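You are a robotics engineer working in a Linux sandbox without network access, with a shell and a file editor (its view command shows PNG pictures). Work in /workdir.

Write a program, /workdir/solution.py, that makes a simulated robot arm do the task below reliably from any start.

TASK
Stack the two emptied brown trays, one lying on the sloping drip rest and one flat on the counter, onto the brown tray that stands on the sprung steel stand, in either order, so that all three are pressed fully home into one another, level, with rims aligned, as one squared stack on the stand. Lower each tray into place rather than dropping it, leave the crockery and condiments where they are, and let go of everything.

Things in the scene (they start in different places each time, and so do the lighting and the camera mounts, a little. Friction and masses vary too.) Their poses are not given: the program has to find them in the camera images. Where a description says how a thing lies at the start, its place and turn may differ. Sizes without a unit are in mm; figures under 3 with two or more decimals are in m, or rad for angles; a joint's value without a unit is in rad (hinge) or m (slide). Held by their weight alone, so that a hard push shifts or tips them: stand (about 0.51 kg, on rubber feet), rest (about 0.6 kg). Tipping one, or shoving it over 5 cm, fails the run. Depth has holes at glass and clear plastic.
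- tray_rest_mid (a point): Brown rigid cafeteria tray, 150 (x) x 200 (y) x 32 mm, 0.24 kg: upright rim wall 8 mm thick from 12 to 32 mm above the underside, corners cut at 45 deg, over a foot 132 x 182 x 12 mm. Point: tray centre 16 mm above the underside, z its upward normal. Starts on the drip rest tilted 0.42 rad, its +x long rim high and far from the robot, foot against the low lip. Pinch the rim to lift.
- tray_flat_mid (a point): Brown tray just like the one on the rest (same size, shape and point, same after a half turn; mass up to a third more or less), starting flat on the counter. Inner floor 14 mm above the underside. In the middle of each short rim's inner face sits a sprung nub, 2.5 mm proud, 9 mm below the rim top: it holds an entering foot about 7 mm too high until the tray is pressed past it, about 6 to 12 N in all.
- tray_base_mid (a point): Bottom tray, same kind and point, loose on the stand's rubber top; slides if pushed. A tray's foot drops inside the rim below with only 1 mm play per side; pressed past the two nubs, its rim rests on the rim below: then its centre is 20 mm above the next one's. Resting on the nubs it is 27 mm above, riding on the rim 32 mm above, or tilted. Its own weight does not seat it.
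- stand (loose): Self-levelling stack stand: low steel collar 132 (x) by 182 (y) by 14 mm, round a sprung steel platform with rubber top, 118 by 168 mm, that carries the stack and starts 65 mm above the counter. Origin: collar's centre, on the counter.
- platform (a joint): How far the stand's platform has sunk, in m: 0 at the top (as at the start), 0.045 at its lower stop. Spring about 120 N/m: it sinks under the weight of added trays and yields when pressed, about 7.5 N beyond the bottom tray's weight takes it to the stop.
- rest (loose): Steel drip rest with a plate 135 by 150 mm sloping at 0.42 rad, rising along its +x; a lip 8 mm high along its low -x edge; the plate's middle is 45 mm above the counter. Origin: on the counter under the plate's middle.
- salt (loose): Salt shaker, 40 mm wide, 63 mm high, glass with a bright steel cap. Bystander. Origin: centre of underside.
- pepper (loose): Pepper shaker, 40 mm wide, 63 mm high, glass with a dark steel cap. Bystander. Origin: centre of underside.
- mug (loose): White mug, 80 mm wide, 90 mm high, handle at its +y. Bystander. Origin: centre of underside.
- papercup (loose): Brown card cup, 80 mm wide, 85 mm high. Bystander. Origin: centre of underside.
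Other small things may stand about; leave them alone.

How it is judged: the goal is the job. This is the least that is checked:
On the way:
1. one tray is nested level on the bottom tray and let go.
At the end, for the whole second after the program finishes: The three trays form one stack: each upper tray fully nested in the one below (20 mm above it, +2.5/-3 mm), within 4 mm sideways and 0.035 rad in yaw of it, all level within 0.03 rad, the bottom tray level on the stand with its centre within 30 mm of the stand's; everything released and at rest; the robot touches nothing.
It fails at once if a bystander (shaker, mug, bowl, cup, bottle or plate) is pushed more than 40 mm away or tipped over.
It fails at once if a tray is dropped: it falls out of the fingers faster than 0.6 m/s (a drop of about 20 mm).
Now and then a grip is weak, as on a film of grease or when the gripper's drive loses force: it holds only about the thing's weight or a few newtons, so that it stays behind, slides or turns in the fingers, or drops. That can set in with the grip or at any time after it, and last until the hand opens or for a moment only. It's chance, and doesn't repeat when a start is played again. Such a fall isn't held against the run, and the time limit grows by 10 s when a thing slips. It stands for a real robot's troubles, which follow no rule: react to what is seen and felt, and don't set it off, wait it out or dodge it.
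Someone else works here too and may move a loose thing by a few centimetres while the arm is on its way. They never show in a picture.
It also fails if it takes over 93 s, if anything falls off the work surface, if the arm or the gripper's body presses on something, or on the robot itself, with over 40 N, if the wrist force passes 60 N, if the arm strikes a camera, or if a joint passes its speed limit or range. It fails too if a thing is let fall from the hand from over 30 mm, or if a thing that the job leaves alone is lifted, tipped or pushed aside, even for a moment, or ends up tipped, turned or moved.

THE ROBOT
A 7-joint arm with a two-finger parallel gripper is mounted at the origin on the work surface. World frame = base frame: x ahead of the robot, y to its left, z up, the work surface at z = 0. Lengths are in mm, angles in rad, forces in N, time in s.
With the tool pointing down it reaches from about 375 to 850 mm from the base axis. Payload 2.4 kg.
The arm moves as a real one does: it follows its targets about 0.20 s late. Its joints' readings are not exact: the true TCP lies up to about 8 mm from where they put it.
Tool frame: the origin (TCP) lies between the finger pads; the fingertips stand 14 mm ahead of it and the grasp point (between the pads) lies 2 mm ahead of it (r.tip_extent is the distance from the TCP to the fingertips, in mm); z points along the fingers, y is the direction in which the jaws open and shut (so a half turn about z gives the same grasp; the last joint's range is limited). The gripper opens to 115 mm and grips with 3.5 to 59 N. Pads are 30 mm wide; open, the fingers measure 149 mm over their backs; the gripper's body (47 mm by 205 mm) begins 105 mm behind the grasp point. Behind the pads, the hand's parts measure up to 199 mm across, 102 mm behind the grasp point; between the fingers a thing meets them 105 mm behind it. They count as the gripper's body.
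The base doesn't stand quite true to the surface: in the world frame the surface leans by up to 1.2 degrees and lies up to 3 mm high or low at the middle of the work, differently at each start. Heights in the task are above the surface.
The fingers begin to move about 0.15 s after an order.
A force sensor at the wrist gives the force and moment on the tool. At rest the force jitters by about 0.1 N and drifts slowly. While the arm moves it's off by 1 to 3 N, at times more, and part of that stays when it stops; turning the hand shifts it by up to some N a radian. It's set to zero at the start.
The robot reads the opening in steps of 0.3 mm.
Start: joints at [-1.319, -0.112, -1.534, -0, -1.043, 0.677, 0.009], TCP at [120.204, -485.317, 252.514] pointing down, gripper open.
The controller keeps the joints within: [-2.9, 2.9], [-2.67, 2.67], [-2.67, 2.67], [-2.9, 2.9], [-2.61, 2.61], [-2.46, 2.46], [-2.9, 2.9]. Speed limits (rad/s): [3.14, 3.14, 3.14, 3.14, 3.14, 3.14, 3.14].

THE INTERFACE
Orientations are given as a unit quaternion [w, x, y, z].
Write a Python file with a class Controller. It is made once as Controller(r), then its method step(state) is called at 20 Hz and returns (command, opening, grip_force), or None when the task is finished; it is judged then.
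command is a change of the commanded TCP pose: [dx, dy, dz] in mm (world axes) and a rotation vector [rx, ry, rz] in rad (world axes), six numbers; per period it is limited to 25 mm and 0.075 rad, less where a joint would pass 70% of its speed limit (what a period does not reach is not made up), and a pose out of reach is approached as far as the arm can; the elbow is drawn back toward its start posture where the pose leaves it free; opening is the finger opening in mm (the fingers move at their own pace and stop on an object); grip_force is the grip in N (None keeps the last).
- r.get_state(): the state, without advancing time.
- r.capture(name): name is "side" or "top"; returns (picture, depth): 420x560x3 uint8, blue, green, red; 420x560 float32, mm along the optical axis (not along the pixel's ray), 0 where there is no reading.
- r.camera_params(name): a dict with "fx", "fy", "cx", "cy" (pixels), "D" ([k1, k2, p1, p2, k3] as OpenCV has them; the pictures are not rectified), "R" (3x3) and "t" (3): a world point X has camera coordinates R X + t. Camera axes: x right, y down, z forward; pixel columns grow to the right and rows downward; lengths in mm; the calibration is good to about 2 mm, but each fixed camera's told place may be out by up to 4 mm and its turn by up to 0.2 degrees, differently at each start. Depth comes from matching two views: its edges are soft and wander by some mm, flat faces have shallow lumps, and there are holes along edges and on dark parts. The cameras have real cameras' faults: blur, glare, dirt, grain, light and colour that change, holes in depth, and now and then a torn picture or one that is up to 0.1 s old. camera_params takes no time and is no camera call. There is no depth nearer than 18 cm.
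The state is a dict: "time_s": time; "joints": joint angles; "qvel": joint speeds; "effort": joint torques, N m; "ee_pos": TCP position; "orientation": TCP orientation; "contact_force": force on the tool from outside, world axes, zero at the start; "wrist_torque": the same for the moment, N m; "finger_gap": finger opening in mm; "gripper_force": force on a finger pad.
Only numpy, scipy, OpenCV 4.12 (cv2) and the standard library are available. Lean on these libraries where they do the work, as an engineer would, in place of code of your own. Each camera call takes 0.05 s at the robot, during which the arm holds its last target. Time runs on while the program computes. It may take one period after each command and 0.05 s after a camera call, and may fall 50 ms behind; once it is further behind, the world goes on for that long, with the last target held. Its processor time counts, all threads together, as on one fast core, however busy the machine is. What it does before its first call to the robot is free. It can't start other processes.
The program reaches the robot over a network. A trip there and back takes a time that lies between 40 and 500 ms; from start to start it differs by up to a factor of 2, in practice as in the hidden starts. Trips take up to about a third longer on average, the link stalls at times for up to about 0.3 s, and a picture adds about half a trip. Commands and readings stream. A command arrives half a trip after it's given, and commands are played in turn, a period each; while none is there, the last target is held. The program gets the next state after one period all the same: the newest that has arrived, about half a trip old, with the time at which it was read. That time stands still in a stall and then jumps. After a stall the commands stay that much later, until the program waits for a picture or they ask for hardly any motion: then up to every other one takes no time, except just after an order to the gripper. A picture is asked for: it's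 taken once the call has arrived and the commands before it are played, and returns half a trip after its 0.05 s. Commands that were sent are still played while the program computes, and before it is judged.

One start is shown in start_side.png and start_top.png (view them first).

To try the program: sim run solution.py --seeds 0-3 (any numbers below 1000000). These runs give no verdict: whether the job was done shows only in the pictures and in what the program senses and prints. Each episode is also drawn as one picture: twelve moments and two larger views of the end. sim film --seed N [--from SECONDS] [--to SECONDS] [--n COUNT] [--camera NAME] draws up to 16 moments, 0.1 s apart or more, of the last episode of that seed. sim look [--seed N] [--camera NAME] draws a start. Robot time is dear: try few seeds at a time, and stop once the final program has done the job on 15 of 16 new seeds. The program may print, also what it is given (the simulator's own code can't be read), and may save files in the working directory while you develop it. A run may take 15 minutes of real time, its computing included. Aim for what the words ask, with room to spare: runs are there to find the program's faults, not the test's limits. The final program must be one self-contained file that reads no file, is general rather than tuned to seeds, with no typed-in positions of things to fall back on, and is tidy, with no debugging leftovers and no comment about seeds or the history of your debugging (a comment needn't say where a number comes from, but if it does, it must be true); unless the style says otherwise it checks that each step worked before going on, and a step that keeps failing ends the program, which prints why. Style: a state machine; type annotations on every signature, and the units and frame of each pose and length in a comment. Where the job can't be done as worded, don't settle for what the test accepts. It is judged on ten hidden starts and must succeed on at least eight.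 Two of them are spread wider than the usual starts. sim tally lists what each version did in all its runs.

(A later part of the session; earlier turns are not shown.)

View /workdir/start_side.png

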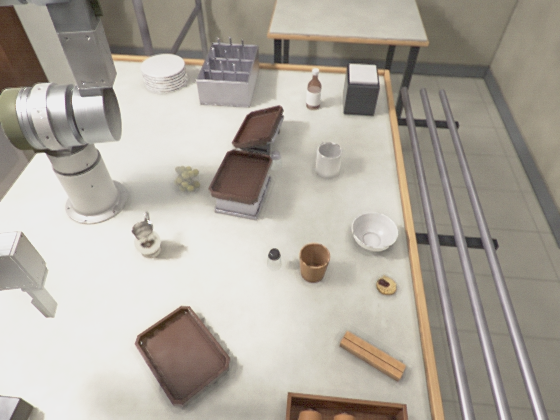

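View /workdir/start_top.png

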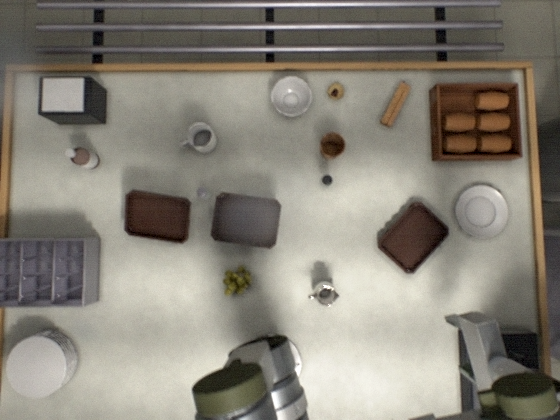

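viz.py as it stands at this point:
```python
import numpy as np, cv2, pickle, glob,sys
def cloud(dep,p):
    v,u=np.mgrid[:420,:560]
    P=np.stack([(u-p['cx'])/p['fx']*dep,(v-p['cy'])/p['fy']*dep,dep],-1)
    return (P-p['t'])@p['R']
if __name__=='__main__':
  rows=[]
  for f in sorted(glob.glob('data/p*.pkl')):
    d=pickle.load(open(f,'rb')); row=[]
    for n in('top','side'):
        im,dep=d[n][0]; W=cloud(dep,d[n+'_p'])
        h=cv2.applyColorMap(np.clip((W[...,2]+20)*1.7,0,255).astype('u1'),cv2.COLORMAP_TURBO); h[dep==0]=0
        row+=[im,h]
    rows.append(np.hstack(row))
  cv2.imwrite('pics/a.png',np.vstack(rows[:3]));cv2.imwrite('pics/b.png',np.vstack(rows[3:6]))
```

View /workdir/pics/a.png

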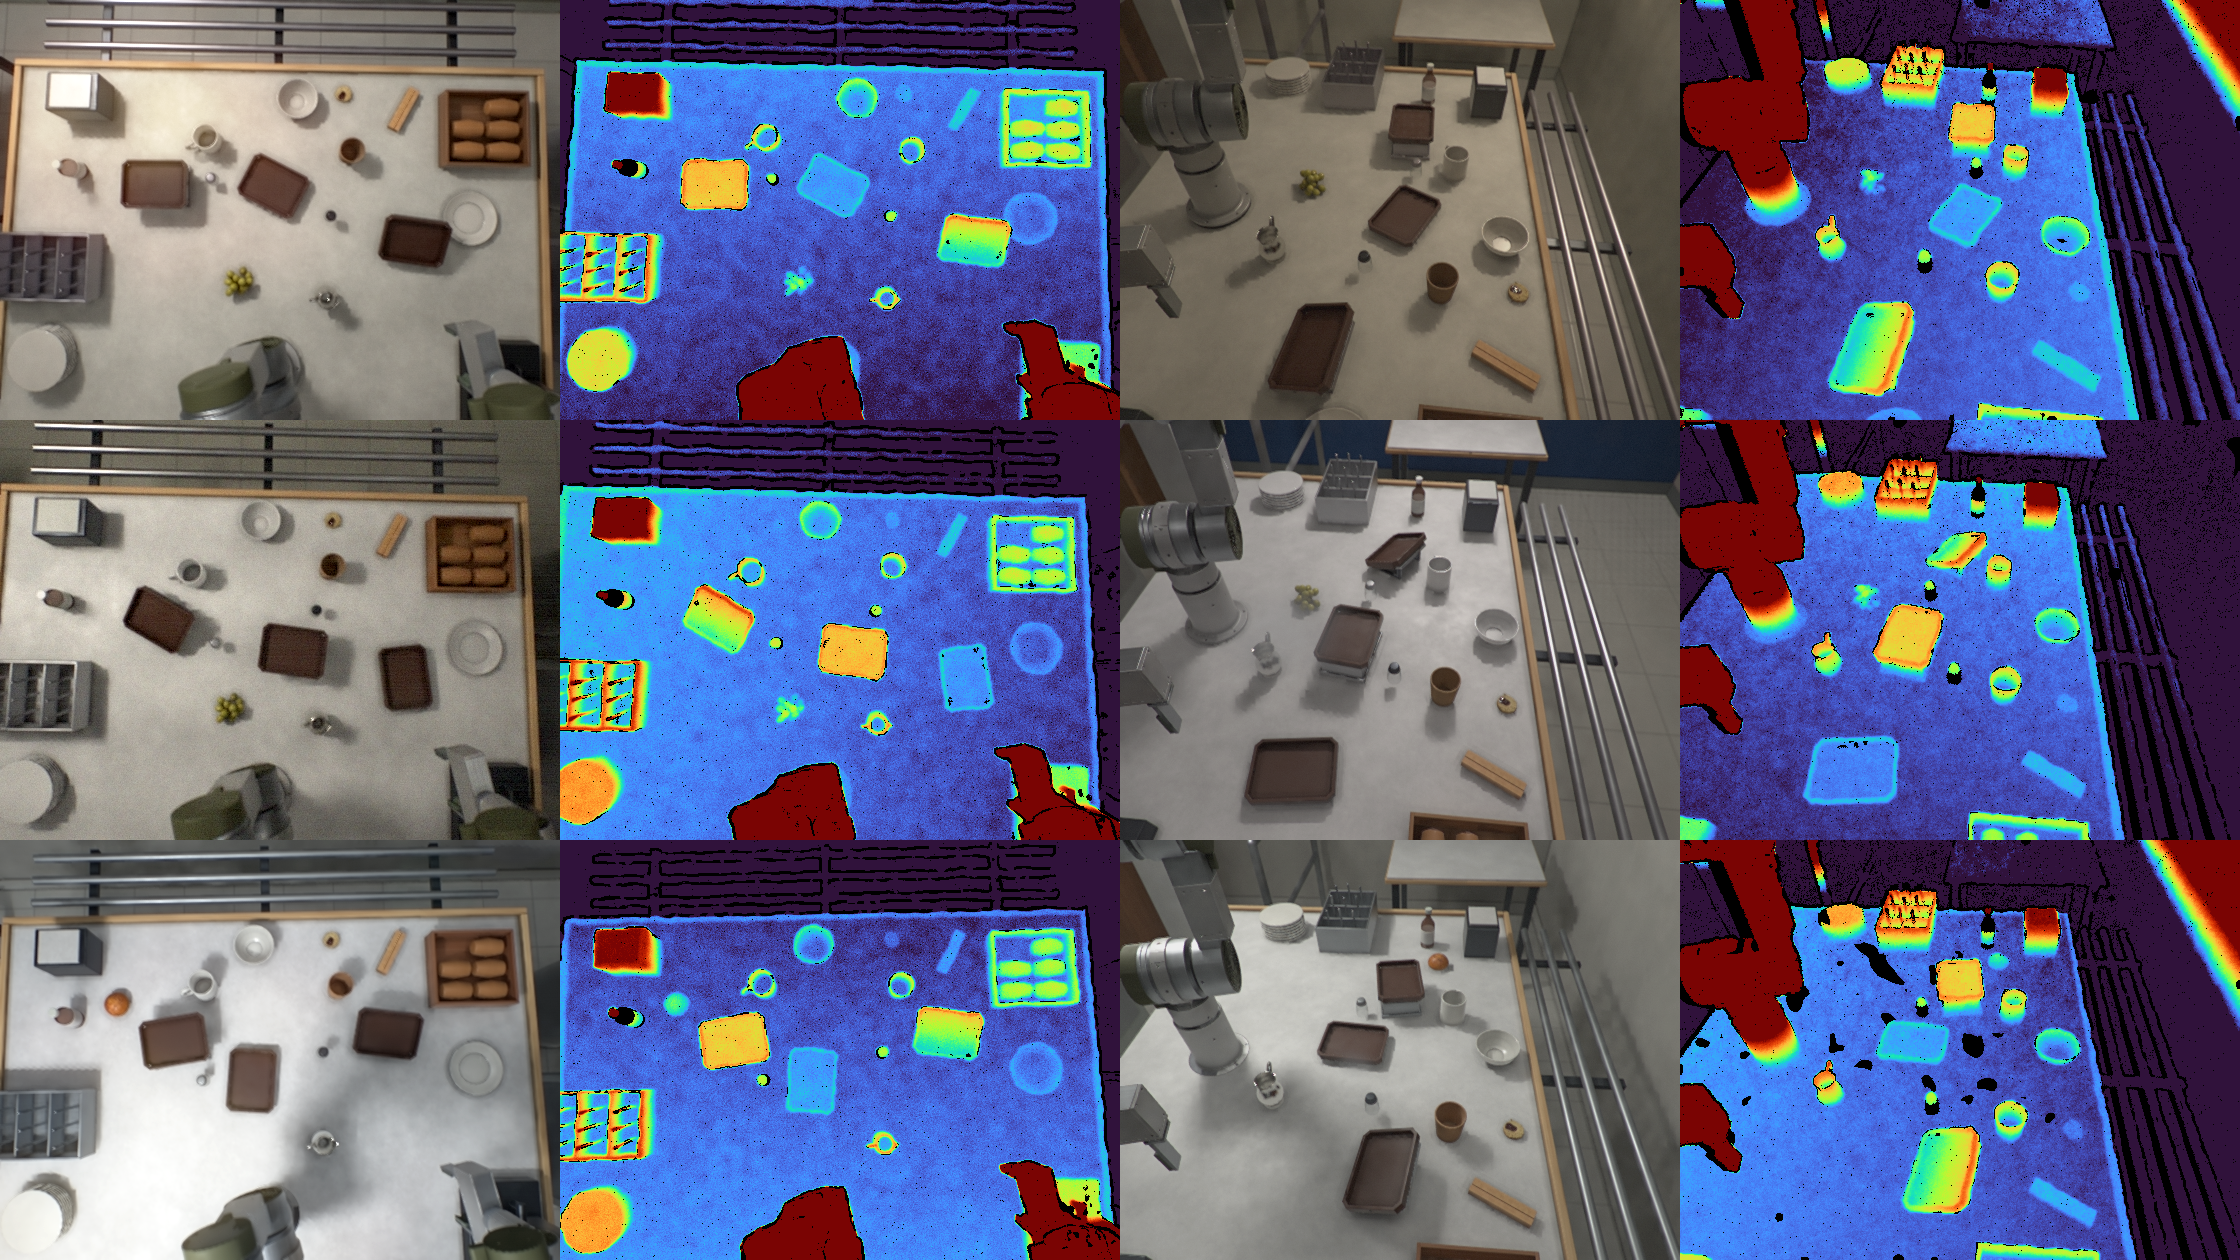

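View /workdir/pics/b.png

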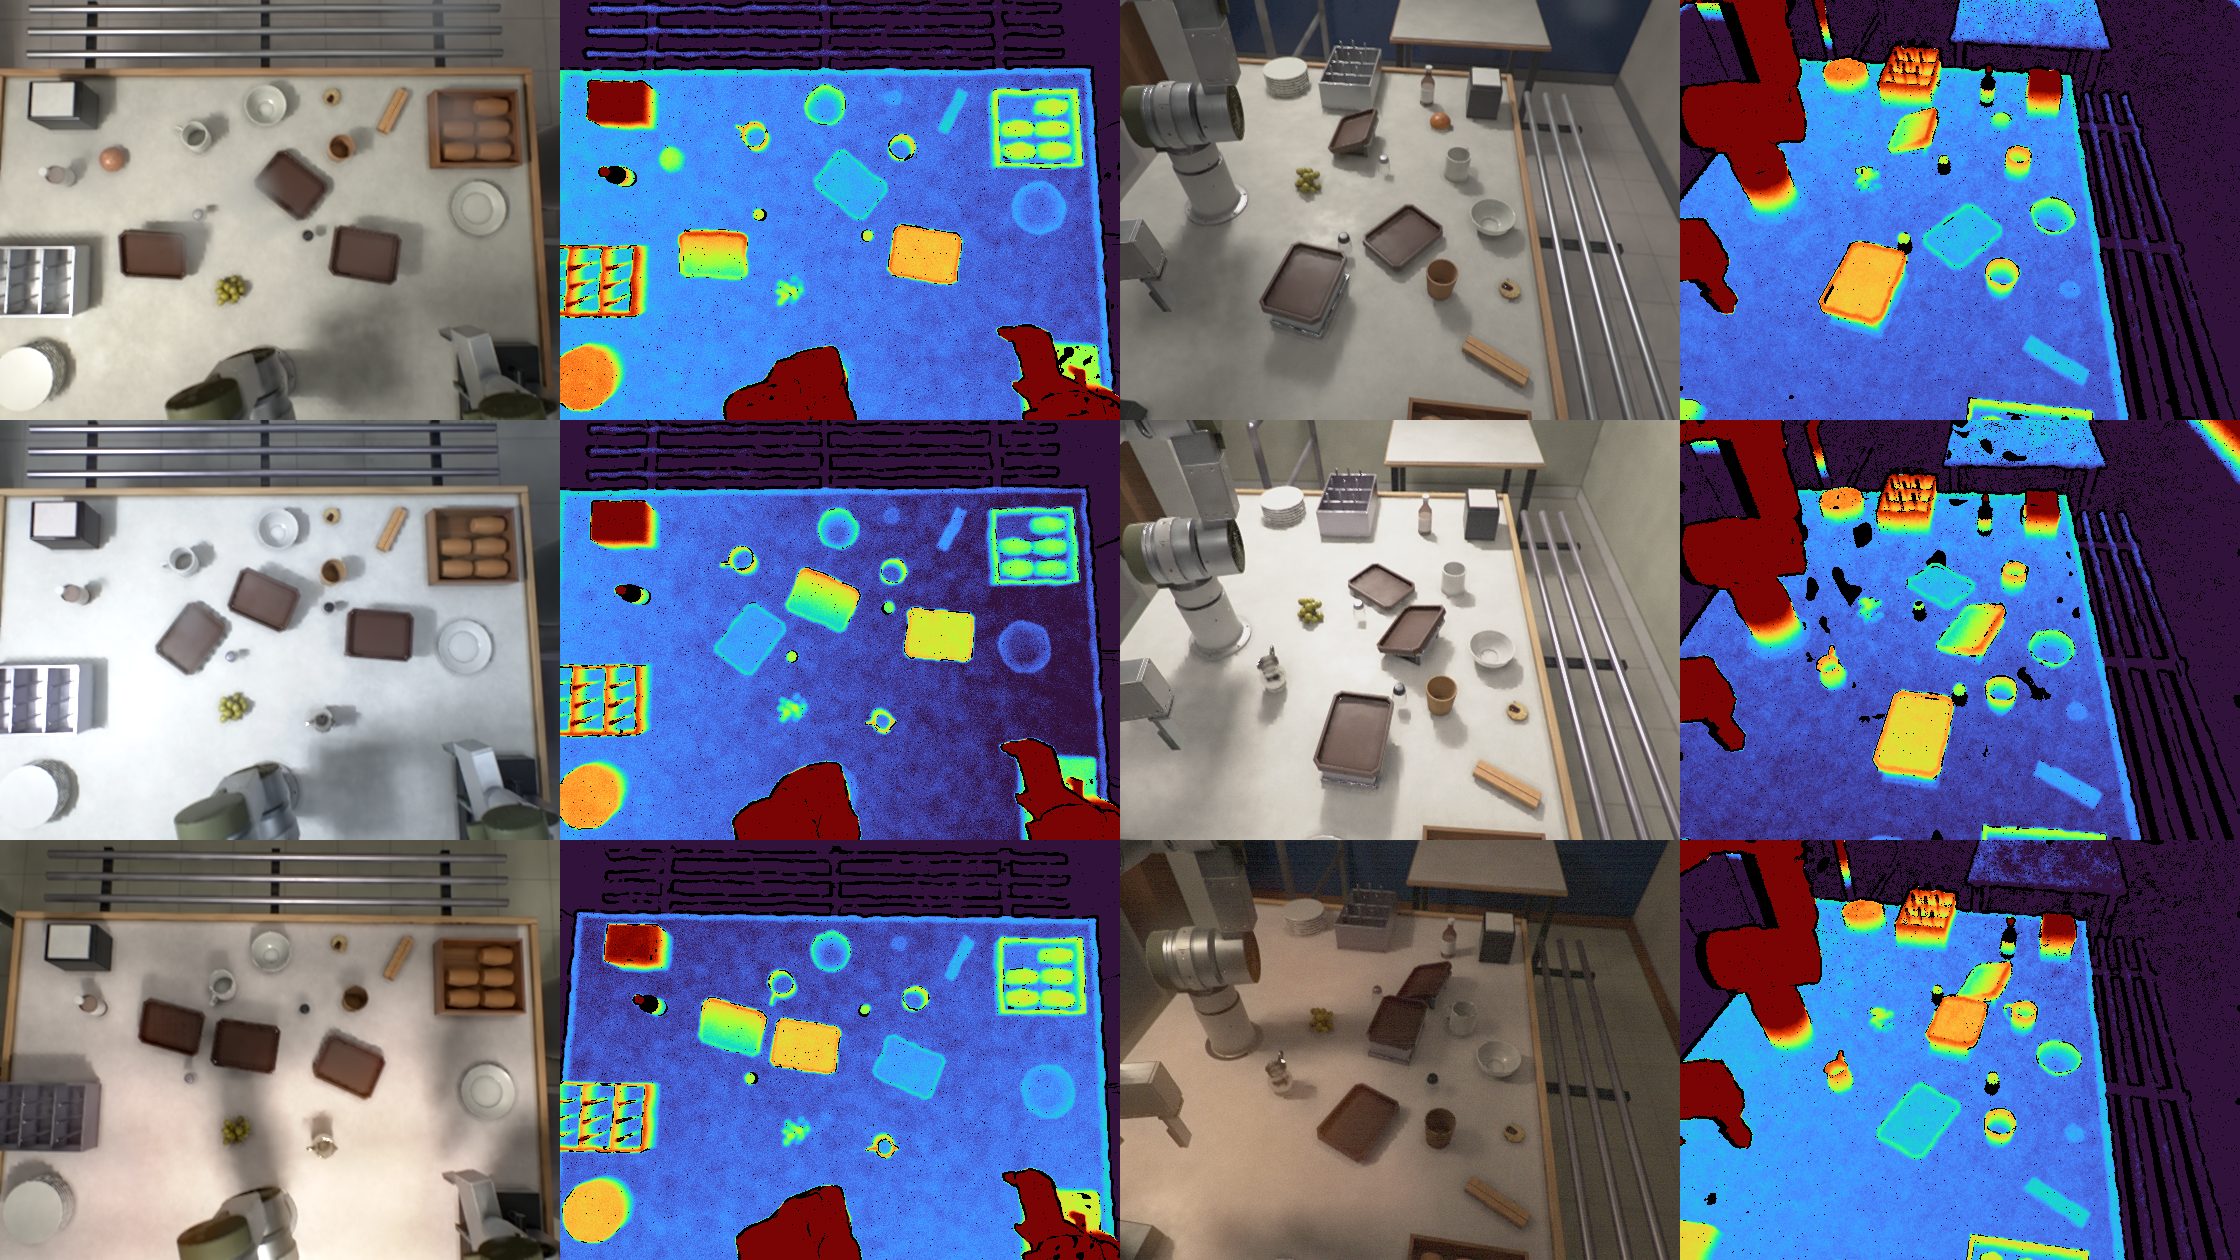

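```bash
cd /workdir; cat > viz2.py <<'E'
from viz import *
fs=sorted(glob.glob('data/p*.pkl'))
rows=[]
for k,n,c in [(0,'top',(155,185)),(0,'top',(275,187)),(1,'side',(228,218)),(0,'side',(292,128))]:
    d=pickle.load(open(fs[k],'rb')); row=[]
    sl=np.s_[c[1]-45:c[1]+45,c[0]-45:c[0]+45]
    ims=np.array([x[0] for x in d[n]]).astype(float); ds=np.array([x[1] for x in d[n]]); ds[ds==0]=np.nan
    def H(dep):
        z=cloud(dep,d[n+'_p'])[...,2][sl]; z0=np.nanmedian(z[35:55,35:55])
        h=cv2.applyColorMap(np.clip(np.nan_to_num(z-z0+25)*5,0,255).astype('u1'),cv2.COLORMAP_TURBO); h[np.isnan(z)]=0; return h
    row=[ims[0][sl].astype('u1'),np.clip(ims.mean(0)[sl]*2,0,255).astype('u1'),H(ds[0]),H(ds[1]),H(np.nanmean(ds,0))]
    print(np.nanstd((ds[0]-ds[1])[sl][35:55,35:55])/1.414, np.nanstd(cloud(np.nanmean(ds,0),d[n+'_p'])[...,2][sl][35:55,35:55]))
    rows.append(cv2.resize(np.hstack(row),None,fx=4.4,fy=4.4,interpolation=cv2.INTER_NEAREST))
cv2.imwrite('pics/a.png',np.vstack(rows))
for f in fs:
    d=pickle.load(open(f,'rb'))
    for n in ('top','side'):
      for j in (0,1):
        dep=d[n][j][1];W=cloud(dep,d[n+'_p'])[dep>0]; W=W[(W[:,0]>200)&(W[:,0]<850)&(abs(W[:,1])<600)&(abs(W[:,2])<30)]
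        m=np.ones(len(W),bool);A=np.c_[W[:,0]-550,W[:,1],np.ones(len(W))]
        for i in range(6):
            c=np.linalg.lstsq(A[m],W[m,2],rcond=None)[0]; r=W[:,2]-A@c; m=abs(r)<2.5*r[m].std()
        p=d[n+'_p']
        print(f,n,c.round(4),r[m].std().round(2),(-p['t']@p['R']).round())
E
python3 viz2.py 2>/dev/null
```

View /workdir/pics/a.png

```text
2.829027 1.9520896214906451
3.0714736 1.796171725255977
2.5395286 1.4871020169200353
3.852718 3.2630167497346827
data/p0_12695.pkl top [ 0.02    0.0034 -2.9861] 3.25 [ 414.  -31. 1398.]
data/p0_12695.pkl top [ 0.0207  0.0033 -2.9878] 3.24 [ 414.  -31. 1398.]
data/p0_12695.pkl side [ 1.9800e-02  2.2000e-03 -4.2965e+00] 2.24 [ 604. -784.  906.]
data/p0_12695.pkl side [ 2.000e-02  2.500e-03 -4.266e+00] 2.26 [ 604. -784.  906.]
data/p1_12774.pkl top [0.0061 0.0138 1.6713] 3.21 [ 424.  -25. 1401.]
data/p1_12774.pkl top [0.0061 0.0135 1.6248] 3.2 [ 424.  -25. 1401.]
data/p1_12774.pkl side [ 0.0065  0.0152 -2.6584] 2.41 [ 635. -797.  937.]
data/p1_12774.pkl side [ 0.0066  0.0153 -2.6167] 2.38 [ 635. -797.  937.]
data/p2_12803.pkl top [-1.7900e-02  2.5000e-03 -5.0829e+00] 3.23 [ 442.  -22. 1401.]
data/p2_12803.pkl top [-1.7900e-02  2.0000e-03 -5.0262e+00] 3.25 [ 442.  -22. 1401.]
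data/p2_12803.pkl side [-1.8300e-02 -1.1000e-03 -3.9968e+00] 2.31 [ 658. -786.  926.]
data/p2_12803.pkl side [-1.8300e-02 -1.1000e-03 -3.9766e+00] 2.29 [ 658. -786.  926.]
data/p3_12811.pkl top [-3.0000e-04  1.2000e-02  3.5197e+00] 3.11 [ 435.  -49. 1379.]
data/p3_12811.pkl top [1.0000e-04 1.2000e-02 3.5964e+00] 3.08 [ 435.  -49. 1379.]
data/p3_12811.pkl side [-0.0037  0.0126  2.7833] 2.26 [ 643. -811.  906.]
data/p3_12811.pkl side [-0.0046  0.0123  2.6701] 2.23 [ 643. -811.  906.]
data/p4_18121.pkl top [-1.0000e-03  1.7400e-02 -6.7188e+00] 3.24 [ 428.  -35. 1389.]
data/p4_18121.pkl top [-7.0000e-04  1.7700e-02 -6.6364e+00] 3.19 [ 428.  -35. 1389.]
data/p4_18121.pkl side [ 1.0000e-04  1.9100e-02 -1.7512e+00] 2.35 [ 627. -806.  917.]
data/p4_18121.pkl side [ 2.0000e-04  1.8800e-02 -1.9061e+00] 2.3 [ 627. -806.  917.]
data/p5_18217.pkl top [-1.2500e-02 -3.9000e-03 -4.4534e+00] 3.28 [ 436.  -32. 1408.]
data/p5_18217.pkl top [-1.2600e-02 -4.2000e-03 -4.2917e+00] 3.24 [ 436.  -32. 1408.]
data/p5_18217.pkl side [-1.2800e-02 -1.6000e-03  4.6373e+00] 2.35 [ 669. -810.  945.]
data/p5_18217.pkl side [-1.2900e-02 -1.3000e-03  4.7396e+00] 2.32 [ 669. -810.  945.]
```

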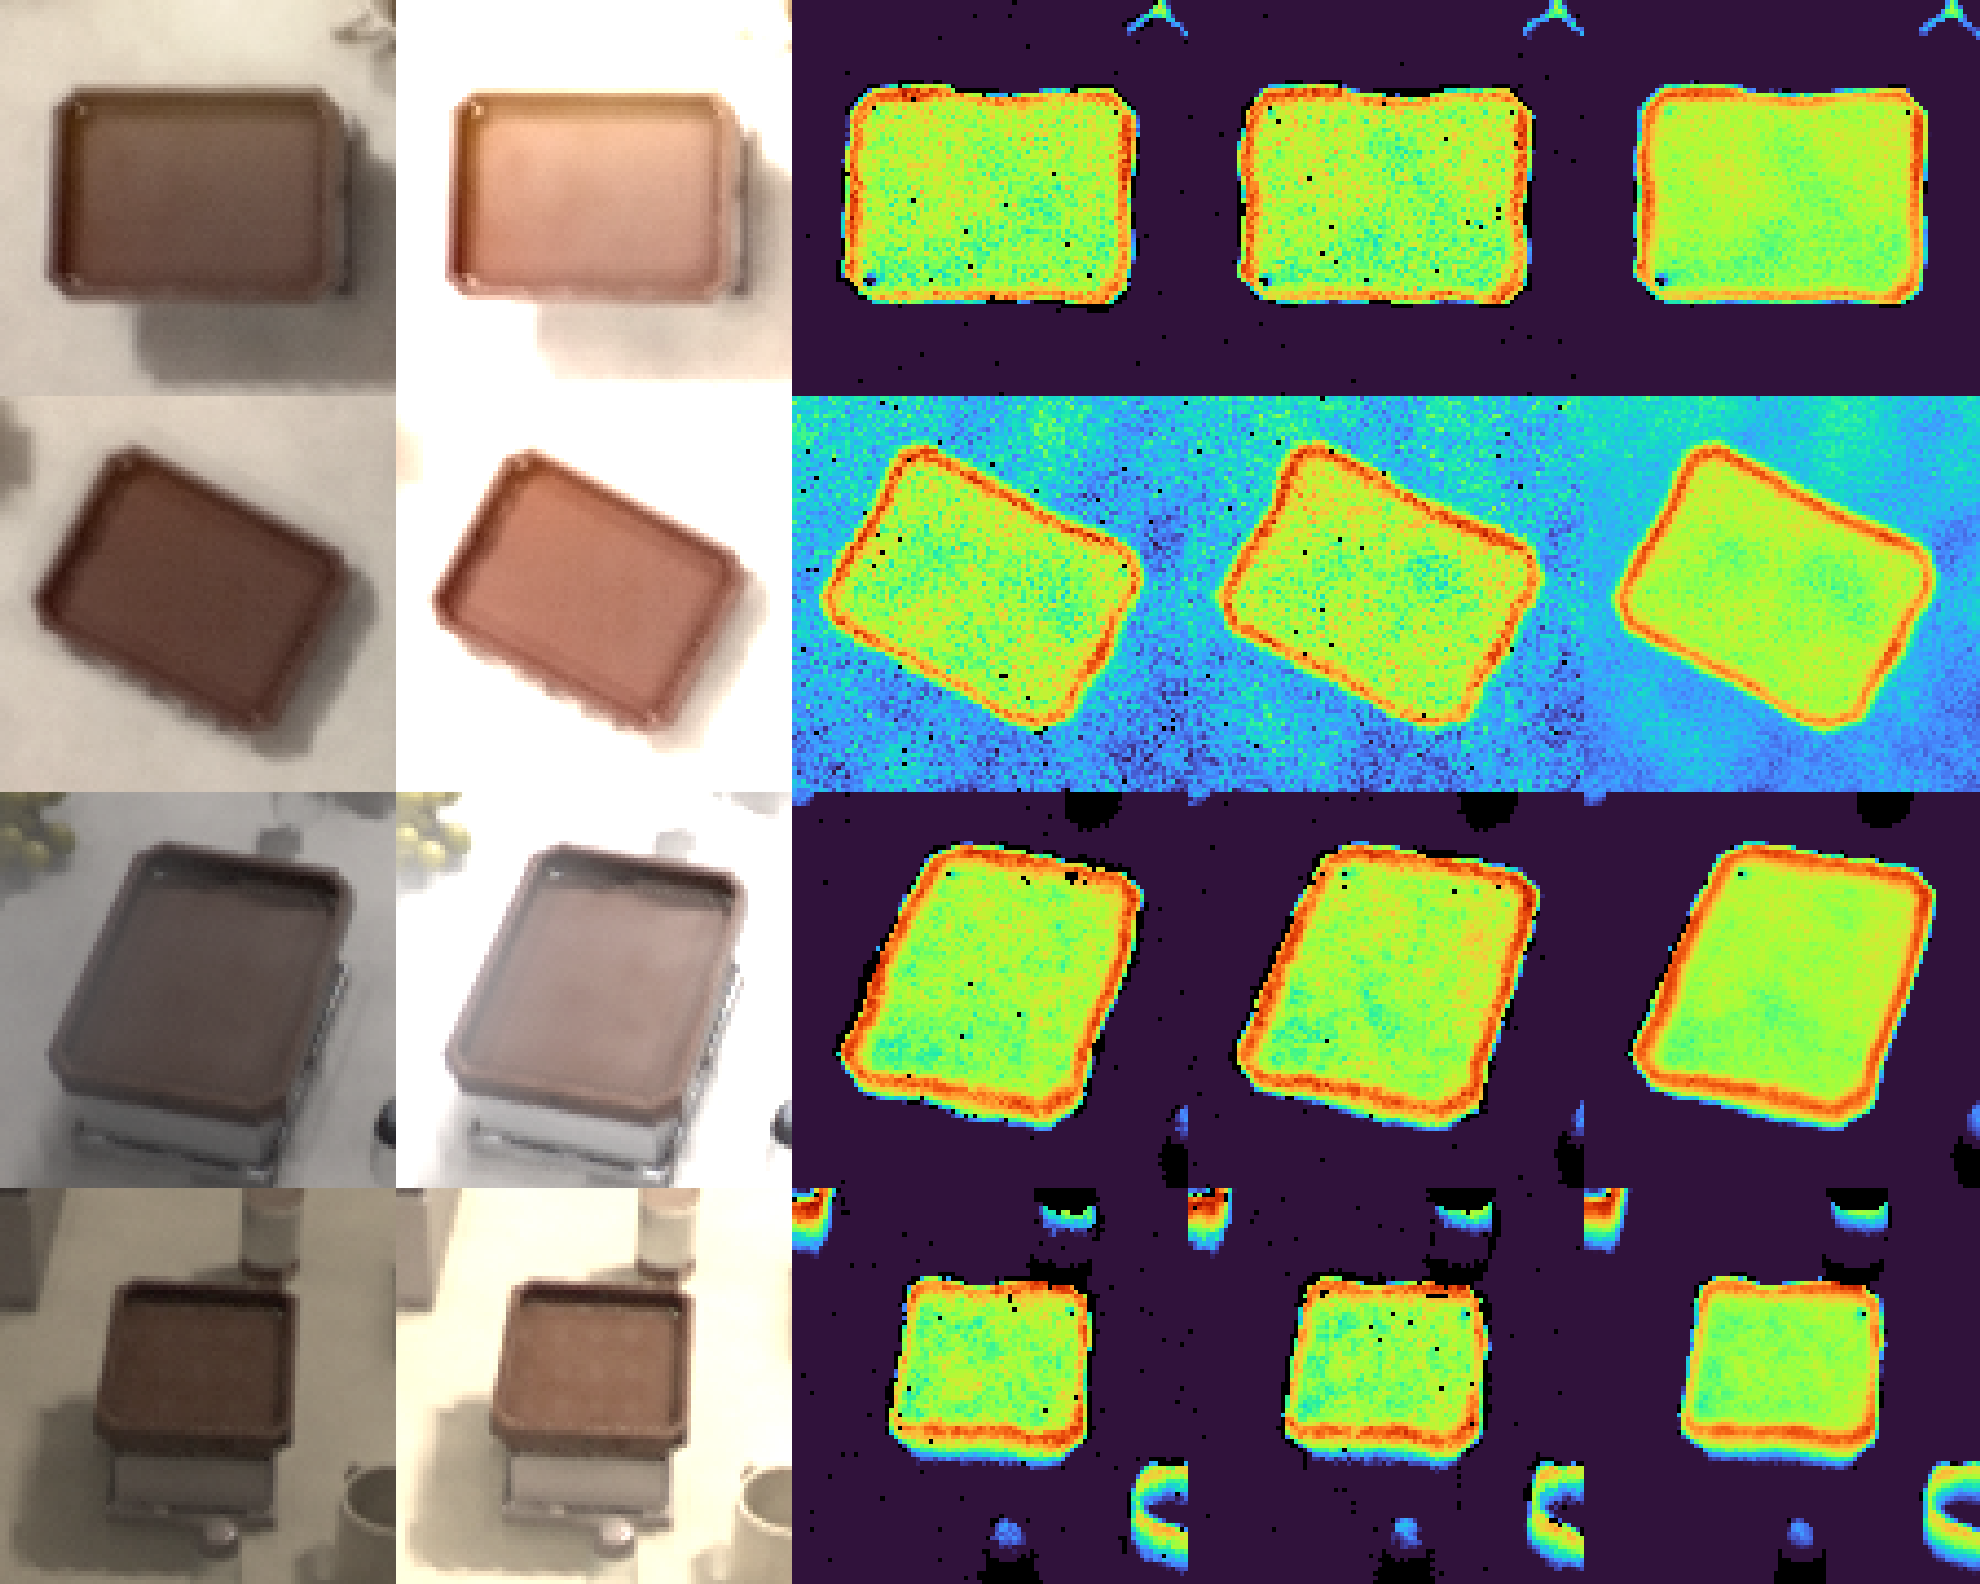

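```bash
cd /workdir; cat > part_vision.py <<'E'
"""Stack two cafeteria trays onto a third that stands on a sprung stand.

Units: mm, rad, N and s unless a comment says otherwise. A pose is a 4x4 matrix
from a thing's own frame to the world (robot base) frame, its translation in mm.
Tray frame: origin in the middle of the underside, x across the long rims, z up.
Tool frame: origin at the TCP, z along the fingers, y the way the jaws move.
"""
from __future__ import annotations

from collections.abc import Callable, Generator, Sequence
from dataclasses import dataclass
from enum import Enum, auto
from typing import Any

import cv2
import numpy as np
from scipy import ndimage
from scipy.optimize import least_squares
from scipy.spatial.transform import Rotation

Array = np.ndarray

# Tray geometry: mm, tray frame.
RIM_HALF = np.array([75.0, 100.0])
FOOT_HALF = np.array([66.0, 91.0])
RIM_WALL = 8.0
RIM_TOP = 32.0
RIM_BOTTOM = 12.0
FLOOR = 14.0
CORNER = 20.0  # length at each end of a rim that is not treated as straight
NEST_PITCH = 20.0  # height of a tray over the one below when fully home
NUB_PITCH = 27.0  # the same when it rests on the nubs

UP = np.array([0.0, 0.0, 1.0])


# ---------------------------------------------------------------- geometry

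def pose_of(rotation: Array, position: Sequence[float] | Array) -> Array:
    """Pose from a 3x3 rotation and a position (mm, parent frame)."""
    pose = np.eye(4)
    pose[:3, :3], pose[:3, 3] = rotation, position
    return pose


def shift(x: float, y: float, z: float) -> Array:
    """Pure translation (mm)."""
    return pose_of(np.eye(3), (x, y, z))


def turn(x: float, y: float, z: float) -> Array:
    """Pure rotation from a rotation vector (rad)."""
    return pose_of(cv2.Rodrigues(np.array([x, y, z], float))[0], (0.0, 0.0, 0.0))


def inverse(pose: Array) -> Array:
    return pose_of(pose[:3, :3].T, -pose[:3, :3].T @ pose[:3, 3])


def apply(pose: Array, points: Array) -> Array:
    """Points (mm) from the pose's own frame to its parent frame."""
    return points @ pose[:3, :3].T + pose[:3, 3]


def unit(vectors: Array) -> Array:
    return vectors / np.linalg.norm(vectors, axis=-1, keepdims=True)


def frame(normal: Array, x_hint: Array, position: Array) -> Array:
    """Pose at position (mm, world) with z along normal and x nearest to x_hint."""
    z = unit(normal)
    y = unit(np.cross(z, x_hint))
    return pose_of(np.column_stack([np.cross(y, z), y, z]), position)


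def difference(start: Array, goal: Array) -> Array:
    """Translation (mm) and rotation vector (rad) from start to goal, world axes."""
    rotation = Rotation.from_matrix(goal[:3, :3] @ start[:3, :3].T)
    return np.r_[goal[:3, 3] - start[:3, 3], rotation.as_rotvec()]


def displaced(pose: Array, change: Array) -> Array:
    """The pose after a change of the kind that difference() returns."""
    return pose_of(turn(*change[3:6])[:3, :3] @ pose[:3, :3], pose[:3, 3] + change[:3])


def angle_between(a: Array, b: Array) -> float:
    return float(np.arccos(np.clip(unit(a) @ unit(b), -1.0, 1.0)))


def fit_plane(points: Array) -> Array:
    """Pose (world) whose xy plane fits the points (mm, world), outliers trimmed."""
    kept = points
    for _ in range(5):
        centre = kept.mean(axis=0)
        normal = np.linalg.eigh(np.cov(kept.T))[1][:, 0]
        distance = np.abs((points - centre) @ normal)
        kept = points[distance <= 3.0 * np.median(distance)]
    return frame(normal * np.copysign(1.0, normal[2]), np.array([1.0, 0.0, 0.0]), centre)


# ------------------------------------------------------------------ vision

class View:
    """One colour and depth picture, with the calibration of its camera."""

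    def __init__(self, picture: Array, depth: Array, params: dict[str, Any], correction: Array) -> None:
        self.picture = picture
        self.grey = cv2.cvtColor(picture, cv2.COLOR_BGR2GRAY).astype(np.float32)
        self.depth = depth  # mm along the optical axis, 0 without a reading
        self.matrix = np.array([[params["fx"], 0, params["cx"]], [0, params["fy"], params["cy"]], [0, 0, 1]], float)
        self.distortion = np.asarray(params["D"], float)
        self.pose = correction @ inverse(pose_of(params["R"], params["t"]))  # camera to world

    def project(self, points: Array) -> Array:
        """Pixels (column, row) of points (mm, world)."""
        local = apply(inverse(self.pose), points)
        return cv2.projectPoints(local, np.zeros(3), np.zeros(3), self.matrix, self.distortion)[0][:, 0]

    def rays(self, pixels: Array) -> Array:
        """World directions through pixels, scaled to a depth of 1."""
        ideal = cv2.undistortPoints(pixels.astype(float).reshape(-1, 1, 2), self.matrix, self.distortion)[:, 0]
        return np.c_[ideal, np.ones(len(ideal))] @ self.pose[:3, :3].T

    def points(self, pixels: Array) -> Array:
        """Measured points (mm, world) at pixels; NaN without a reading."""
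        pixels = np.rint(pixels)
        depth = ndimage.map_coordinates(self.depth, pixels.T[::-1], order=0)
        return self.pose[:3, 3] + self.rays(pixels) * np.where(depth > 0, depth, np.nan)[:, None]

    def cloud(self, stride: int) -> Array:
        """Measured points (mm, world) at every stride-th row and column."""
        return self.points(np.argwhere(self.depth[::stride, ::stride] > 0)[:, ::-1] * stride)


def rim_stations() -> tuple[Array, Array]:
    """Points (mm, tray frame, z = 0) along the rim's straight outer faces, and their outward normals."""
    points, normals = [], []
    for axis in (0, 1):
        reach = RIM_HALF[1 - axis] - CORNER
        for sign in (1.0, -1.0):
            normal = sign * np.eye(3)[axis]
            for along in np.arange(-reach, reach + 1.0, 5.0):
                points.append(normal * RIM_HALF[axis] + np.eye(3)[1 - axis] * along)
                normals.append(normal)
    return np.array(points), np.array(normals)


RIM_POINTS, RIM_NORMALS = rim_stations()
FLOOR_POINTS = np.array([(x, y, FLOOR) for x in range(-48, 49, 8) for y in range(-72, 73, 8)])  # mm, tray frame


@dataclass
class Sighting:
    """A tray fitted to pictures."""

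    pose: Array  # tray to world
    floor_share: float  # share of the floor seen where it should be, in the best view
    edge_share: float  # the same for the outline
    spread: float  # mm: how loosely the outline fixes the tray sideways

    @property
    def good(self) -> bool:
        return self.floor_share > 0.25 and self.edge_share > 0.25 and self.spread < 0.4


def outline(view: View, pose: Array, skirt: float) -> Array:
    """The silhouette point (mm, tray frame) at each rim station.

    skirt (mm) is how far trays nested below carry the silhouette on downward.
    """
    inset = RIM_HALF[0] - FOOT_HALF[0]
    options = np.stack([RIM_POINTS + RIM_TOP * UP,
                        RIM_POINTS + (RIM_BOTTOM - skirt) * UP,
                        RIM_POINTS - inset * RIM_NORMALS - skirt * UP])
    sight = options - apply(inverse(pose), view.pose[:3, 3])
    outermost = np.argmax((sight * RIM_NORMALS).sum(axis=2) / -sight[..., 2], axis=0)
    return options[outermost, np.arange(len(RIM_POINTS))]


def match_edges(view: View, pose: Array, skirt: float, search: float,
                others: Sequence[tuple[Array, float]]) -> tuple[Array, Array, Array]:
    """Find the dark tray's outline within search pixels of where the pose puts it.

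    Returns outline points (mm, tray frame) and the planes of sight on which they
    lie, as world normals and offsets (mm). Stretches that are hidden, or that
    overlap one of the other trays (world pose, skirt in mm), are left out.
    """
    model = outline(view, pose, skirt)
    world = apply(pose, model)
    outward = RIM_NORMALS @ pose[:3, :3].T
    along = np.cross(pose[:3, 2], outward)
    pixels = view.project(world)
    across = unit(view.project(world + along) - pixels) @ np.array([[0.0, 1.0], [-1.0, 0.0]])

    steps = np.arange(-search - 2.0, search + 2.1, 0.25)  # pixels
    probes = (pixels[:, None] + steps[:, None] * across[:, None]).astype(np.float32)
    profile = cv2.remap(view.grey, probes, None, cv2.INTER_LINEAR, borderMode=cv2.BORDER_REPLICATE)
    slope = ndimage.gaussian_filter1d(profile, 2.5, axis=1, order=1, mode="nearest")
    rows = np.arange(len(model))
    # A shadow's edge is bright on both sides, so weighting by darkness picks the tray's own.
    is_peak = (slope[:, 8:-8] >= slope[:, 7:-9]) & (slope[:, 8:-8] > slope[:, 9:-7])
    merit = is_peak * slope[:, 8:-8] / (profile[:, :-16] + 20.0)
    peak = 8 + np.argmax(merit, axis=1)
    before, at, after = (slope[rows, peak + k] for k in (-1, 0, 1))
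    found = steps[peak] + 0.125 * np.clip((before - after) / np.minimum(before - 2 * at + after, -1e-6), -1, 1)
    keep = (merit.max(axis=1) > 0) & (profile[rows, peak + 8] > 1.2 * profile[rows, peak - 8] + 4.0)
    keep &= np.all((pixels > 4) & (pixels < np.array(view.grey.shape[::-1]) - 5), axis=1)

    for side in (-3.0, 0.0, 4.0):
        height = apply(inverse(pose), view.points(pixels + (found + side)[:, None] * across))[:, 2]
        keep &= ~(height > RIM_TOP + 20.0)
    for other, other_skirt in others:
        hull = cv2.convexHull(view.project(apply(other, outline(view, other, other_skirt))).astype(np.float32))
        keep &= np.array([cv2.pointPolygonTest(hull, tuple(pixel), True) < -3.0 for pixel in pixels])

    normals = unit(np.cross(view.rays(pixels + found[:, None] * across), along))[keep]
    return model[keep], normals, normals @ view.pose[:3, 3]


def match_floor(view: View, pose: Array, tolerance: float) -> Array:
    """Measured points (mm, world) within tolerance (mm) of the tray's floor, clear of the rim."""
    sight = apply(inverse(pose), view.pose[:3, 3]) - FLOOR_POINTS
    at_rim = FLOOR_POINTS + sight * (RIM_TOP - FLOOR) / sight[:, 2:]
    clear = np.all(np.abs(at_rim[:, :2]) < RIM_HALF - 22.0, axis=1)
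    points = view.points(view.project(apply(pose, FLOOR_POINTS)))
    return points[clear & (np.abs(apply(inverse(pose), points)[:, 2] - FLOOR) < tolerance)]


def fit_tray(views: Sequence[View], guess: Array, skirt: float = 0.0, level: bool = False,
             others: Sequence[tuple[Array, float]] = ()) -> Sighting:
    """Refine a tray's world pose, known to about 15 mm, on its outline and floor.

    With level set the tilt of the guess is kept. skirt and others: see match_edges.
    """
    free = [0, 1, 2, 5] if level else list(range(6))
    basis = np.diag([1.0, 1.0, 1.0, 0.01, 0.01, 0.01])[:, free]
    pose = guess

    def moved(x: Array) -> Array:
        change = basis @ x
        return pose @ shift(*change[:3]) @ turn(*change[3:])

    def residuals(x: Array) -> Array:
        trial = moved(x)
        off_edge = (apply(trial, model) * normals).sum(axis=1) - offsets
        off_floor = (floor - trial[:3, 3]) @ trial[:3, 2] - FLOOR
        return np.r_[off_edge, 0.12 * off_floor, 0.02 * x]

    for search, tolerance, scale in ((7.0, 22.0, 3.0), (3.0, 12.0, 1.2), (2.0, 9.0, 0.8)):  # pixels, mm, mm
        edges = [match_edges(view, pose, skirt, search, others) for view in views]
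        floors = [match_floor(view, pose, tolerance) for view in views]
        model, normals, offsets = (np.concatenate(part) for part in zip(*edges))
        floor = np.concatenate(floors)
        pose = moved(least_squares(residuals, np.zeros(len(free)), loss="cauchy", f_scale=scale,
                                   ftol=1e-4, max_nfev=15).x)

    fitting = [n[np.abs((apply(pose, m) * n).sum(axis=1) - d) < 2.0] for m, n, d in edges]
    sideways = np.concatenate(fitting) @ pose[:3, :2]
    weakest = np.linalg.eigvalsh(sideways.T @ sideways)[0]
    return Sighting(pose, max(map(len, floors)) / len(FLOOR_POINTS), max(map(len, fitting)) / len(RIM_POINTS),
                    1.0 / np.sqrt(max(weakest, 1e-6)))


def floor_patches(view: View) -> list[Array]:
    """Rough world poses of trays, from smooth patches of depth that are the size of a tray's floor."""
    valid = (view.depth > 0).astype(np.float32)
    smooth = cv2.GaussianBlur(view.depth, (0, 0), 1.6) / np.maximum(cv2.GaussianBlur(valid, (0, 0), 1.6), 1e-3)
    ridges = (cv2.Laplacian(smooth, cv2.CV_32F) > 0.8).astype(np.uint8)
    count, labels, stats, _ = cv2.connectedComponentsWithStats(ridges)
    ridges[stats[labels, cv2.CC_STAT_AREA] < 12] = 0
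    disc = cv2.getStructuringElement(cv2.MORPH_ELLIPSE, (9, 9))
    count, labels, stats, _ = cv2.connectedComponentsWithStats(1 - cv2.dilate(ridges, disc), connectivity=4)
    poses = []
    for label in range(1, count):
        if not 300 < stats[label, cv2.CC_STAT_AREA] < 6000:
            continue
        pixels = np.argwhere((labels == label) & (valid > 0))[:, ::-1]
        if len(pixels) < 200:
            continue
        points = view.points(pixels)
        plane = fit_plane(points)
        local = apply(inverse(plane), points)
        centre, size, degrees = cv2.minAreaRect(local[:, :2].astype(np.float32))
        if 80 < min(size) < 140 and 135 < max(size) < 190 and local[:, 2].std() < 6.0:
            yaw = np.radians(degrees) + (np.pi / 2 if size[0] > size[1] else 0.0)
            poses.append(plane @ shift(*centre, -FLOOR) @ turn(0, 0, yaw))
    return poses
E
cat > t1.py <<'E'
from part_vision import *
import pickle,glob,time
np.set_printoptions(precision=2,suppress=True,linewidth=170)
for f in sorted(glob.glob('data/p*.pkl')):
    d=pickle.load(open(f,'rb'))
    V={n:[View(*x,d[n+'_p'],np.eye(4)) for x in d[n]] for n in('top','side')}
    t=time.time();P=floor_patches(V['top'][0]);print(f,time.time()-t,[len(floor_patches(v)) for n in V for v in V[n]])
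    T={}
    for n in V:
        c=V[n][0].cloud(4);T[n]=fit_plane(c[(c[:,0]>200)&(c[:,0]<850)&(abs(c[:,1])<600)&(abs(c[:,2])<30)])
    for p in P:
        ref=None
        for n in V:
            t=time.time();S=[fit_tray([v],p) for v in V[n]];t=(time.time()-t)/4
            if ref is None: ref=S[0].pose
            D=np.array([difference(ref,s.pose) for s in S])*[1,1,1,1000,1000,1000]
            m,nn,o=match_edges(V[n][0],S[0].pose,0,2,())
            r=(apply(S[0].pose,m)*nn).sum(1)-o
            L=inverse(T[n])@S[0].pose
            print(n.ljust(4),L[:3,3].round(1),'tilt %.3f'%angle_between(L[:3,2],UP),D.mean(0),D.std(0),'%.2f %.2f %.2f t%.3f res %.2f %.2f'%(S[0].floor_share,S[0].edge_share,S[0].spread,t,np.median(r),r.std()))
E
python3 t1.py
```

```text
data/p0_12695.pkl 0.04796290397644043 [4, 3, 3, 3, 2, 2, 2, 3]
top  [54.5 -1.4 -1. ] tilt 0.007 [ 0.14  0.1  -0.    6.73 -4.79  1.22] [0.09 0.07 0.15 4.14 2.94 0.71] 1.00 0.80 0.15 t0.015 res 0.01 1.99
side [ 47.3 172.3   0.4] tilt 0.051 [  2.53   0.62  -0.07 -42.95 -20.11  13.37] [0.08 0.3  0.34 0.83 2.16 0.56] 0.87 0.91 0.21 t0.014 res 0.31 1.13
top  [ 45.4 362.   65. ] tilt 0.034 [-0.08 -0.06  0.39 -5.49 -2.01 -0.38] [ 0.36  0.12  0.41  4.4  15.07  1.17] 0.98 0.62 0.22 t0.015 res 0.59 1.14
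side [ 37.  533.9  64.5] tilt 0.034 [  1.95  -1.21  -2.17 -36.8   22.47  -7.55] [0.57 0.42 0.32 0.91 6.92 4.68] 0.84 0.76 0.28 t0.010 res 0.66 1.13
top  [ -99.6 -439.7   43.7] tilt 0.441 [ 0.01  0.15  0.05 -1.68  0.36  0.15] [0.04 0.11 0.21 3.27 1.48 1.17] 0.91 0.98 0.16 t0.009 res 0.30 0.75
side [-105.3 -260.9   45.2] tilt 0.357 [   3.87    5.45    0.7  -118.49  108.29   15.18] [0.02 0.02 0.09 1.06 0.29 0.37] 0.87 0.90 0.19 t0.011 res 0.22 0.80
top  [-456.3  662.5   66.4] tilt 0.014 [ -0.5   10.46  -0.3   -2.39  -0.37 -20.13] [ 2.97  6.23  0.39  8.43 10.17 31.73] 0.75 0.00 1000.00 t0.016 res nan nan
side [-466.5  839.1   64.9] tilt 0.036 [ -1.67   3.89  -3.08  -1.68  -5.38 931.25] [ 2.25  1.12  0.42 14.37 13.51 42.13] 0.65 0.00 1000.00 t0.015 res nan nan
data/p1_12774.pkl 0.03380179405212402 [4, 4, 4, 4, 2, 3, 2, 2]
top  [ 21.3 310.8  44.5] tilt 0.433 [-0.33 -0.47 -0.46 13.68 -6.16 -4.4 ] [ 0.27  0.55  0.46 13.26  7.4   2.89] 0.91 0.79 0.20 t0.012 res 0.36 1.33
side [  4.  486.   46.4] tilt 0.452 [ -7.06  -8.39  -1.66  80.8  -70.08 -42.34] [0.1  0.97 0.65 1.68 1.13 1.4 ] 0.57 0.76 0.34 t0.012 res -0.11 1.27
top  [-79.4 -98.9  64.4] tilt 0.063 [ 0.1  -0.15  0.11  0.35 10.16  3.28] [ 0.95  0.17  0.3   3.5  13.75  3.52] 0.98 0.88 0.16 t0.017 res 1.11 0.99
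side [-88.   85.2  65.8] tilt 0.037 [  1.53   1.64  -3.46 -39.13 -35.83  20.62] [0.08 0.18 0.23 0.53 2.4  0.39] 0.94 0.79 0.20 t0.011 res 0.01 1.45
top  [-156.2 -462.     0.2] tilt 0.275 [  -0.03    1.34   -0.35 -162.92  -32.5     1.08] [ 0.2   0.78  0.24 94.38 19.56  1.64] 0.69 0.69 0.19 t0.015 res 0.24 1.86
side [-165.6 -276.9   -0.2] tilt 0.030 [   0.76    2.41   -5.42 -284.5   -56.89  -15.  ] [0.07 0.09 0.18 3.27 1.46 1.64] 0.91 0.94 0.15 t0.010 res 0.18 0.79
top  [-482.3  664.6   65.8] tilt 0.010 [-17.22  -6.73  -0.37  19.46   5.54  93.74] [ 23.31  20.19   0.74  20.45   9.86 217.2 ] 0.91 0.04 1.01 t0.014 res -0.87 3.09
side [-486.6  905.2   67.5] tilt 0.026 [   7.01   42.7    -1.85  -10.32   13.53 -101.64] [ 1.61 13.1   0.6   6.03 13.6  33.03] 0.53 0.05 2.30 t0.014 res -1.34 3.49
data/p2_12803.pkl 0.030898571014404297 [4, 4, 4, 4, 3, 4, 3, 3]
top  [  55.2 -371.9   45.7] tilt 0.536 [ 0.04  0.06 -0.21  4.78  0.82  0.91] [0.03 0.06 0.2  2.86 0.79 0.56] 0.89 0.91 0.17 t0.011 res 0.40 0.89
side [  50.9 -194.8   45.2] tilt 0.447 [  0.21 -16.46   2.14  43.78  85.95 -14.43] [0.02 0.11 0.08 1.99 0.32 0.26] 0.87 0.81 0.20 t0.011 res -0.12 1.14
top  [ 32.3 288.2  64.5] tilt 0.052 [-0.07 -0.04  0.11  4.93  4.86  0.93] [0.09 0.09 0.24 8.12 5.52 1.32] 0.98 0.73 0.16 t0.017 res 0.53 1.58
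side [ 31.9 474.1  63.5] tilt 0.024 [ 4.05 -7.32 -0.88 17.8  22.16  1.28] [0.05 0.45 0.33 0.48 0.72 0.23] 0.84 0.99 0.25 t0.011 res 0.49 0.59
top  [-90.5  58.7  -0.1] tilt 0.050 [ 0.19  0.01 -0.61 -2.15 -9.16 -0.9 ] [0.18 0.04 0.36 2.72 8.12 0.68] 0.98 0.97 0.15 t0.012 res 0.41 0.67
side [-91.2 242.3  -0.4] tilt 0.041 [  3.91 -10.07   0.9  -93.11  -2.55  11.78] [0.15 0.37 0.42 1.69 3.9  2.04] 0.84 0.69 0.21 t0.011 res 0.22 1.33
top  [-490.8  690.4   65.4] tilt 0.022 [  3.74  -2.83   0.17   9.83  -2.88 -30.39] [  7.77   1.78   0.22   7.8    2.3  107.29] 0.94 0.05 1.15 t0.013 res -1.26 1.96
side [-298.8  560.7  151.3] tilt 0.208 [ 151.37 -252.04   93.28 -397.2  -455.76   48.7 ] [ 29.39  60.49  11.97 218.1  448.1   86.3 ] 0.00 0.05 1.31 t0.018 res -0.78 3.49
data/p3_12811.pkl 0.029758214950561523 [4, 4, 4, 4, 2, 2, 2, 2]
top  [ 68.8 -78.4  -1.4] tilt 0.022 [-0.12 -0.1   0.18 -3.67  3.37 -0.51] [0.12 0.13 0.17 7.47 5.45 0.57] 0.99 0.96 0.15 t0.008 res 0.40 0.89
side [ 60.3 112.3   0.3] tilt 0.040 [ -4.58  -2.23   0.7  -30.76  11.91   7.78] [0.11 0.21 0.23 1.52 3.95 1.16] 0.87 0.82 0.18 t0.010 res 0.43 1.53
top  [-145.5 -291.8   64.5] tilt 0.036 [ 0.03  0.13  0.26  4.15  0.23 -0.42] [ 0.3   0.1   0.2   5.04 10.96  0.45] 0.99 0.86 0.15 t0.010 res 0.36 1.30
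side [-147.7 -105.8   65.9] tilt 0.098 [   2.01   -7.28    1.12 -102.94   89.79   45.34] [0.05 0.08 0.12 0.68 2.19 0.59] 0.91 0.71 0.18 t0.011 res -0.03 1.02
top  [-134.4  336.1   46.5] tilt 0.476 [-0.02  0.14 -0.35 -0.24  0.11 -0.09] [0.02 0.09 0.22 0.24 0.52 0.14] 0.91 0.77 0.22 t0.010 res 0.10 0.54
side [-144.6  509.7   46.3] tilt 0.448 [ -3.74 -19.01   1.49  13.78  69.97  -6.79] [ 1.94  0.71  1.27 16.57 35.85  9.21] 0.64 0.63 0.38 t0.013 res -0.20 2.76
top  [-479.6  706.9   66.4] tilt 0.011 [-0.79 -1.63  0.21 -2.82 -0.84 21.74] [ 0.52  0.97  0.23  1.94  4.5  12.65] 0.87 0.10 1.14 t0.013 res 0.05 2.43
side [-514.8  871.    66.3] tilt 0.058 [ -8.49 -22.03   1.27 -42.14 -13.17  32.39] [13.15  5.37  0.51 10.08 14.91 20.78] 0.77 0.00 1000.00 t0.012 res nan nan
data/p4_18121.pkl 0.03144121170043945 [4, 4, 4, 4, 2, 3, 3, 3]
top  [ 91.3 -14.2  44.4] tilt 0.472 [-0.04 -0.05  0.69 -1.12 -2.18  0.3 ] [0.06 0.06 0.57 1.68 1.46 0.3 ] 0.92 1.00 0.15 t0.010 res 0.05 0.41
side [ 81.5 169.7  46.7] tilt 0.443 [ -2.51  -5.1    6.54  42.14  12.62 -24.17] [0.09 0.53 0.43 3.7  3.92 5.06] 0.75 0.65 0.28 t0.014 res -0.03 1.98
top  [-31.4 222.2  -0.6] tilt 0.009 [-0.08 -0.    0.4   7.22  4.31  1.17] [0.06 0.1  0.25 6.77 3.26 0.78] 1.00 0.69 0.18 t0.012 res 0.07 0.57
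side [-43.7 402.6   1.3] tilt 0.110 [  -5.05   -8.35    6.36   63.97 -119.97  -50.73] [ 0.18  0.69  0.52 12.92 13.78  5.39] 0.77 0.66 0.23 t0.013 res -0.66 1.69
top  [ -30.1 -359.5   64.3] tilt 0.051 [  0.33   0.13   0.5    2.76 -18.67  -1.64] [ 0.22  0.12  0.34  3.21 11.82  1.57] 0.99 0.97 0.15 t0.016 res 0.66 0.85
side [ -30.9 -173.6   66.1] tilt 0.078 [  6.44  -3.82   5.87 -81.44  72.58  10.81] [0.01 0.06 0.1  0.64 2.46 0.46] 0.94 0.68 0.18 t0.011 res 0.15 1.04
top  [-467.9  672.2   66.2] tilt 0.008 [  0.82  -0.1    0.04   0.37   3.22 -10.21] [ 1.21  1.96  0.37  1.51  4.57 23.36] 0.85 0.05 1.07 t0.014 res -0.69 2.31
side [-470.5  916.5   65.7] tilt 0.082 [ -3.85  13.71   6.3   -9.   -20.25 567.07] [ 8.62 33.91  0.32 31.58 25.75 73.42] 0.48 0.01 1000.00 t0.015 res 1.27 2.70
data/p5_18217.pkl 0.032675981521606445 [3, 3, 3, 4, 2, 2, 3, 2]
top  [ 82.1 331.1  45. ] tilt 0.513 [-0.01 -0.04  0.17  0.61 -1.8   0.15] [0.02 0.1  0.39 1.09 2.05 0.31] 0.89 0.85 0.19 t0.011 res 0.43 1.46
side [ 73.  511.4  45. ] tilt 0.437 [ -4.26 -15.21  10.14 110.58  42.97 -16.68] [ 0.48  1.85  0.2  11.16  7.34  2.56] 0.71 0.62 0.39 t0.012 res 0.01 2.20
top  [11.2 95.6 65.2] tilt 0.103 [ 0.24  0.14 -0.63  8.89 -7.85  0.68] [0.18 0.09 0.53 5.61 5.25 0.44] 0.94 0.91 0.16 t0.017 res 1.12 1.22
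side [  7.6 279.3  64.2] tilt 0.156 [   2.    -10.19    9.06  -43.37 -255.78   14.78] [0.19 0.51 0.41 6.09 4.43 3.49] 0.78 0.62 0.52 t0.016 res 0.39 1.83
top  [ -42.7 -230.9    0.6] tilt 0.018 [ 0.12  0.05 -0.    7.25 -8.11  0.24] [0.11 0.12 0.3  7.17 7.   0.32] 0.99 0.74 0.20 t0.009 res 0.04 2.22
side [-46.3 -39.2  -0.5] tilt 0.036 [  1.7   -1.99   7.42 -22.88  16.09  19.56] [0.04 0.12 0.15 0.27 1.14 1.18] 0.87 0.72 0.19 t0.009 res 0.04 0.86
numpy/_core/fromnumeric.py:3860: RuntimeWarning: Mean of empty slice.
  return _methods._mean(a, axis=axis, dtype=dtype,
numpy/_core/_methods.py:144: RuntimeWarning: invalid value encountered in scalar divide
  ret = ret.dtype.type(ret / rcount)
numpy/_core/_methods.py:222: RuntimeWarning: Degrees of freedom <= 0 for slice
  ret = _var(a, axis=axis, dtype=dtype, out=out, ddof=ddof,
numpy/_core/_methods.py:180: RuntimeWarning: invalid value encountered in divide
  arrmean = um.true_divide(arrmean, div, out=arrmean,
numpy/_core/_methods.py:214: RuntimeWarning: invalid value encountered in scalar divide
  ret = ret.dtype.type(ret / rcount)
```

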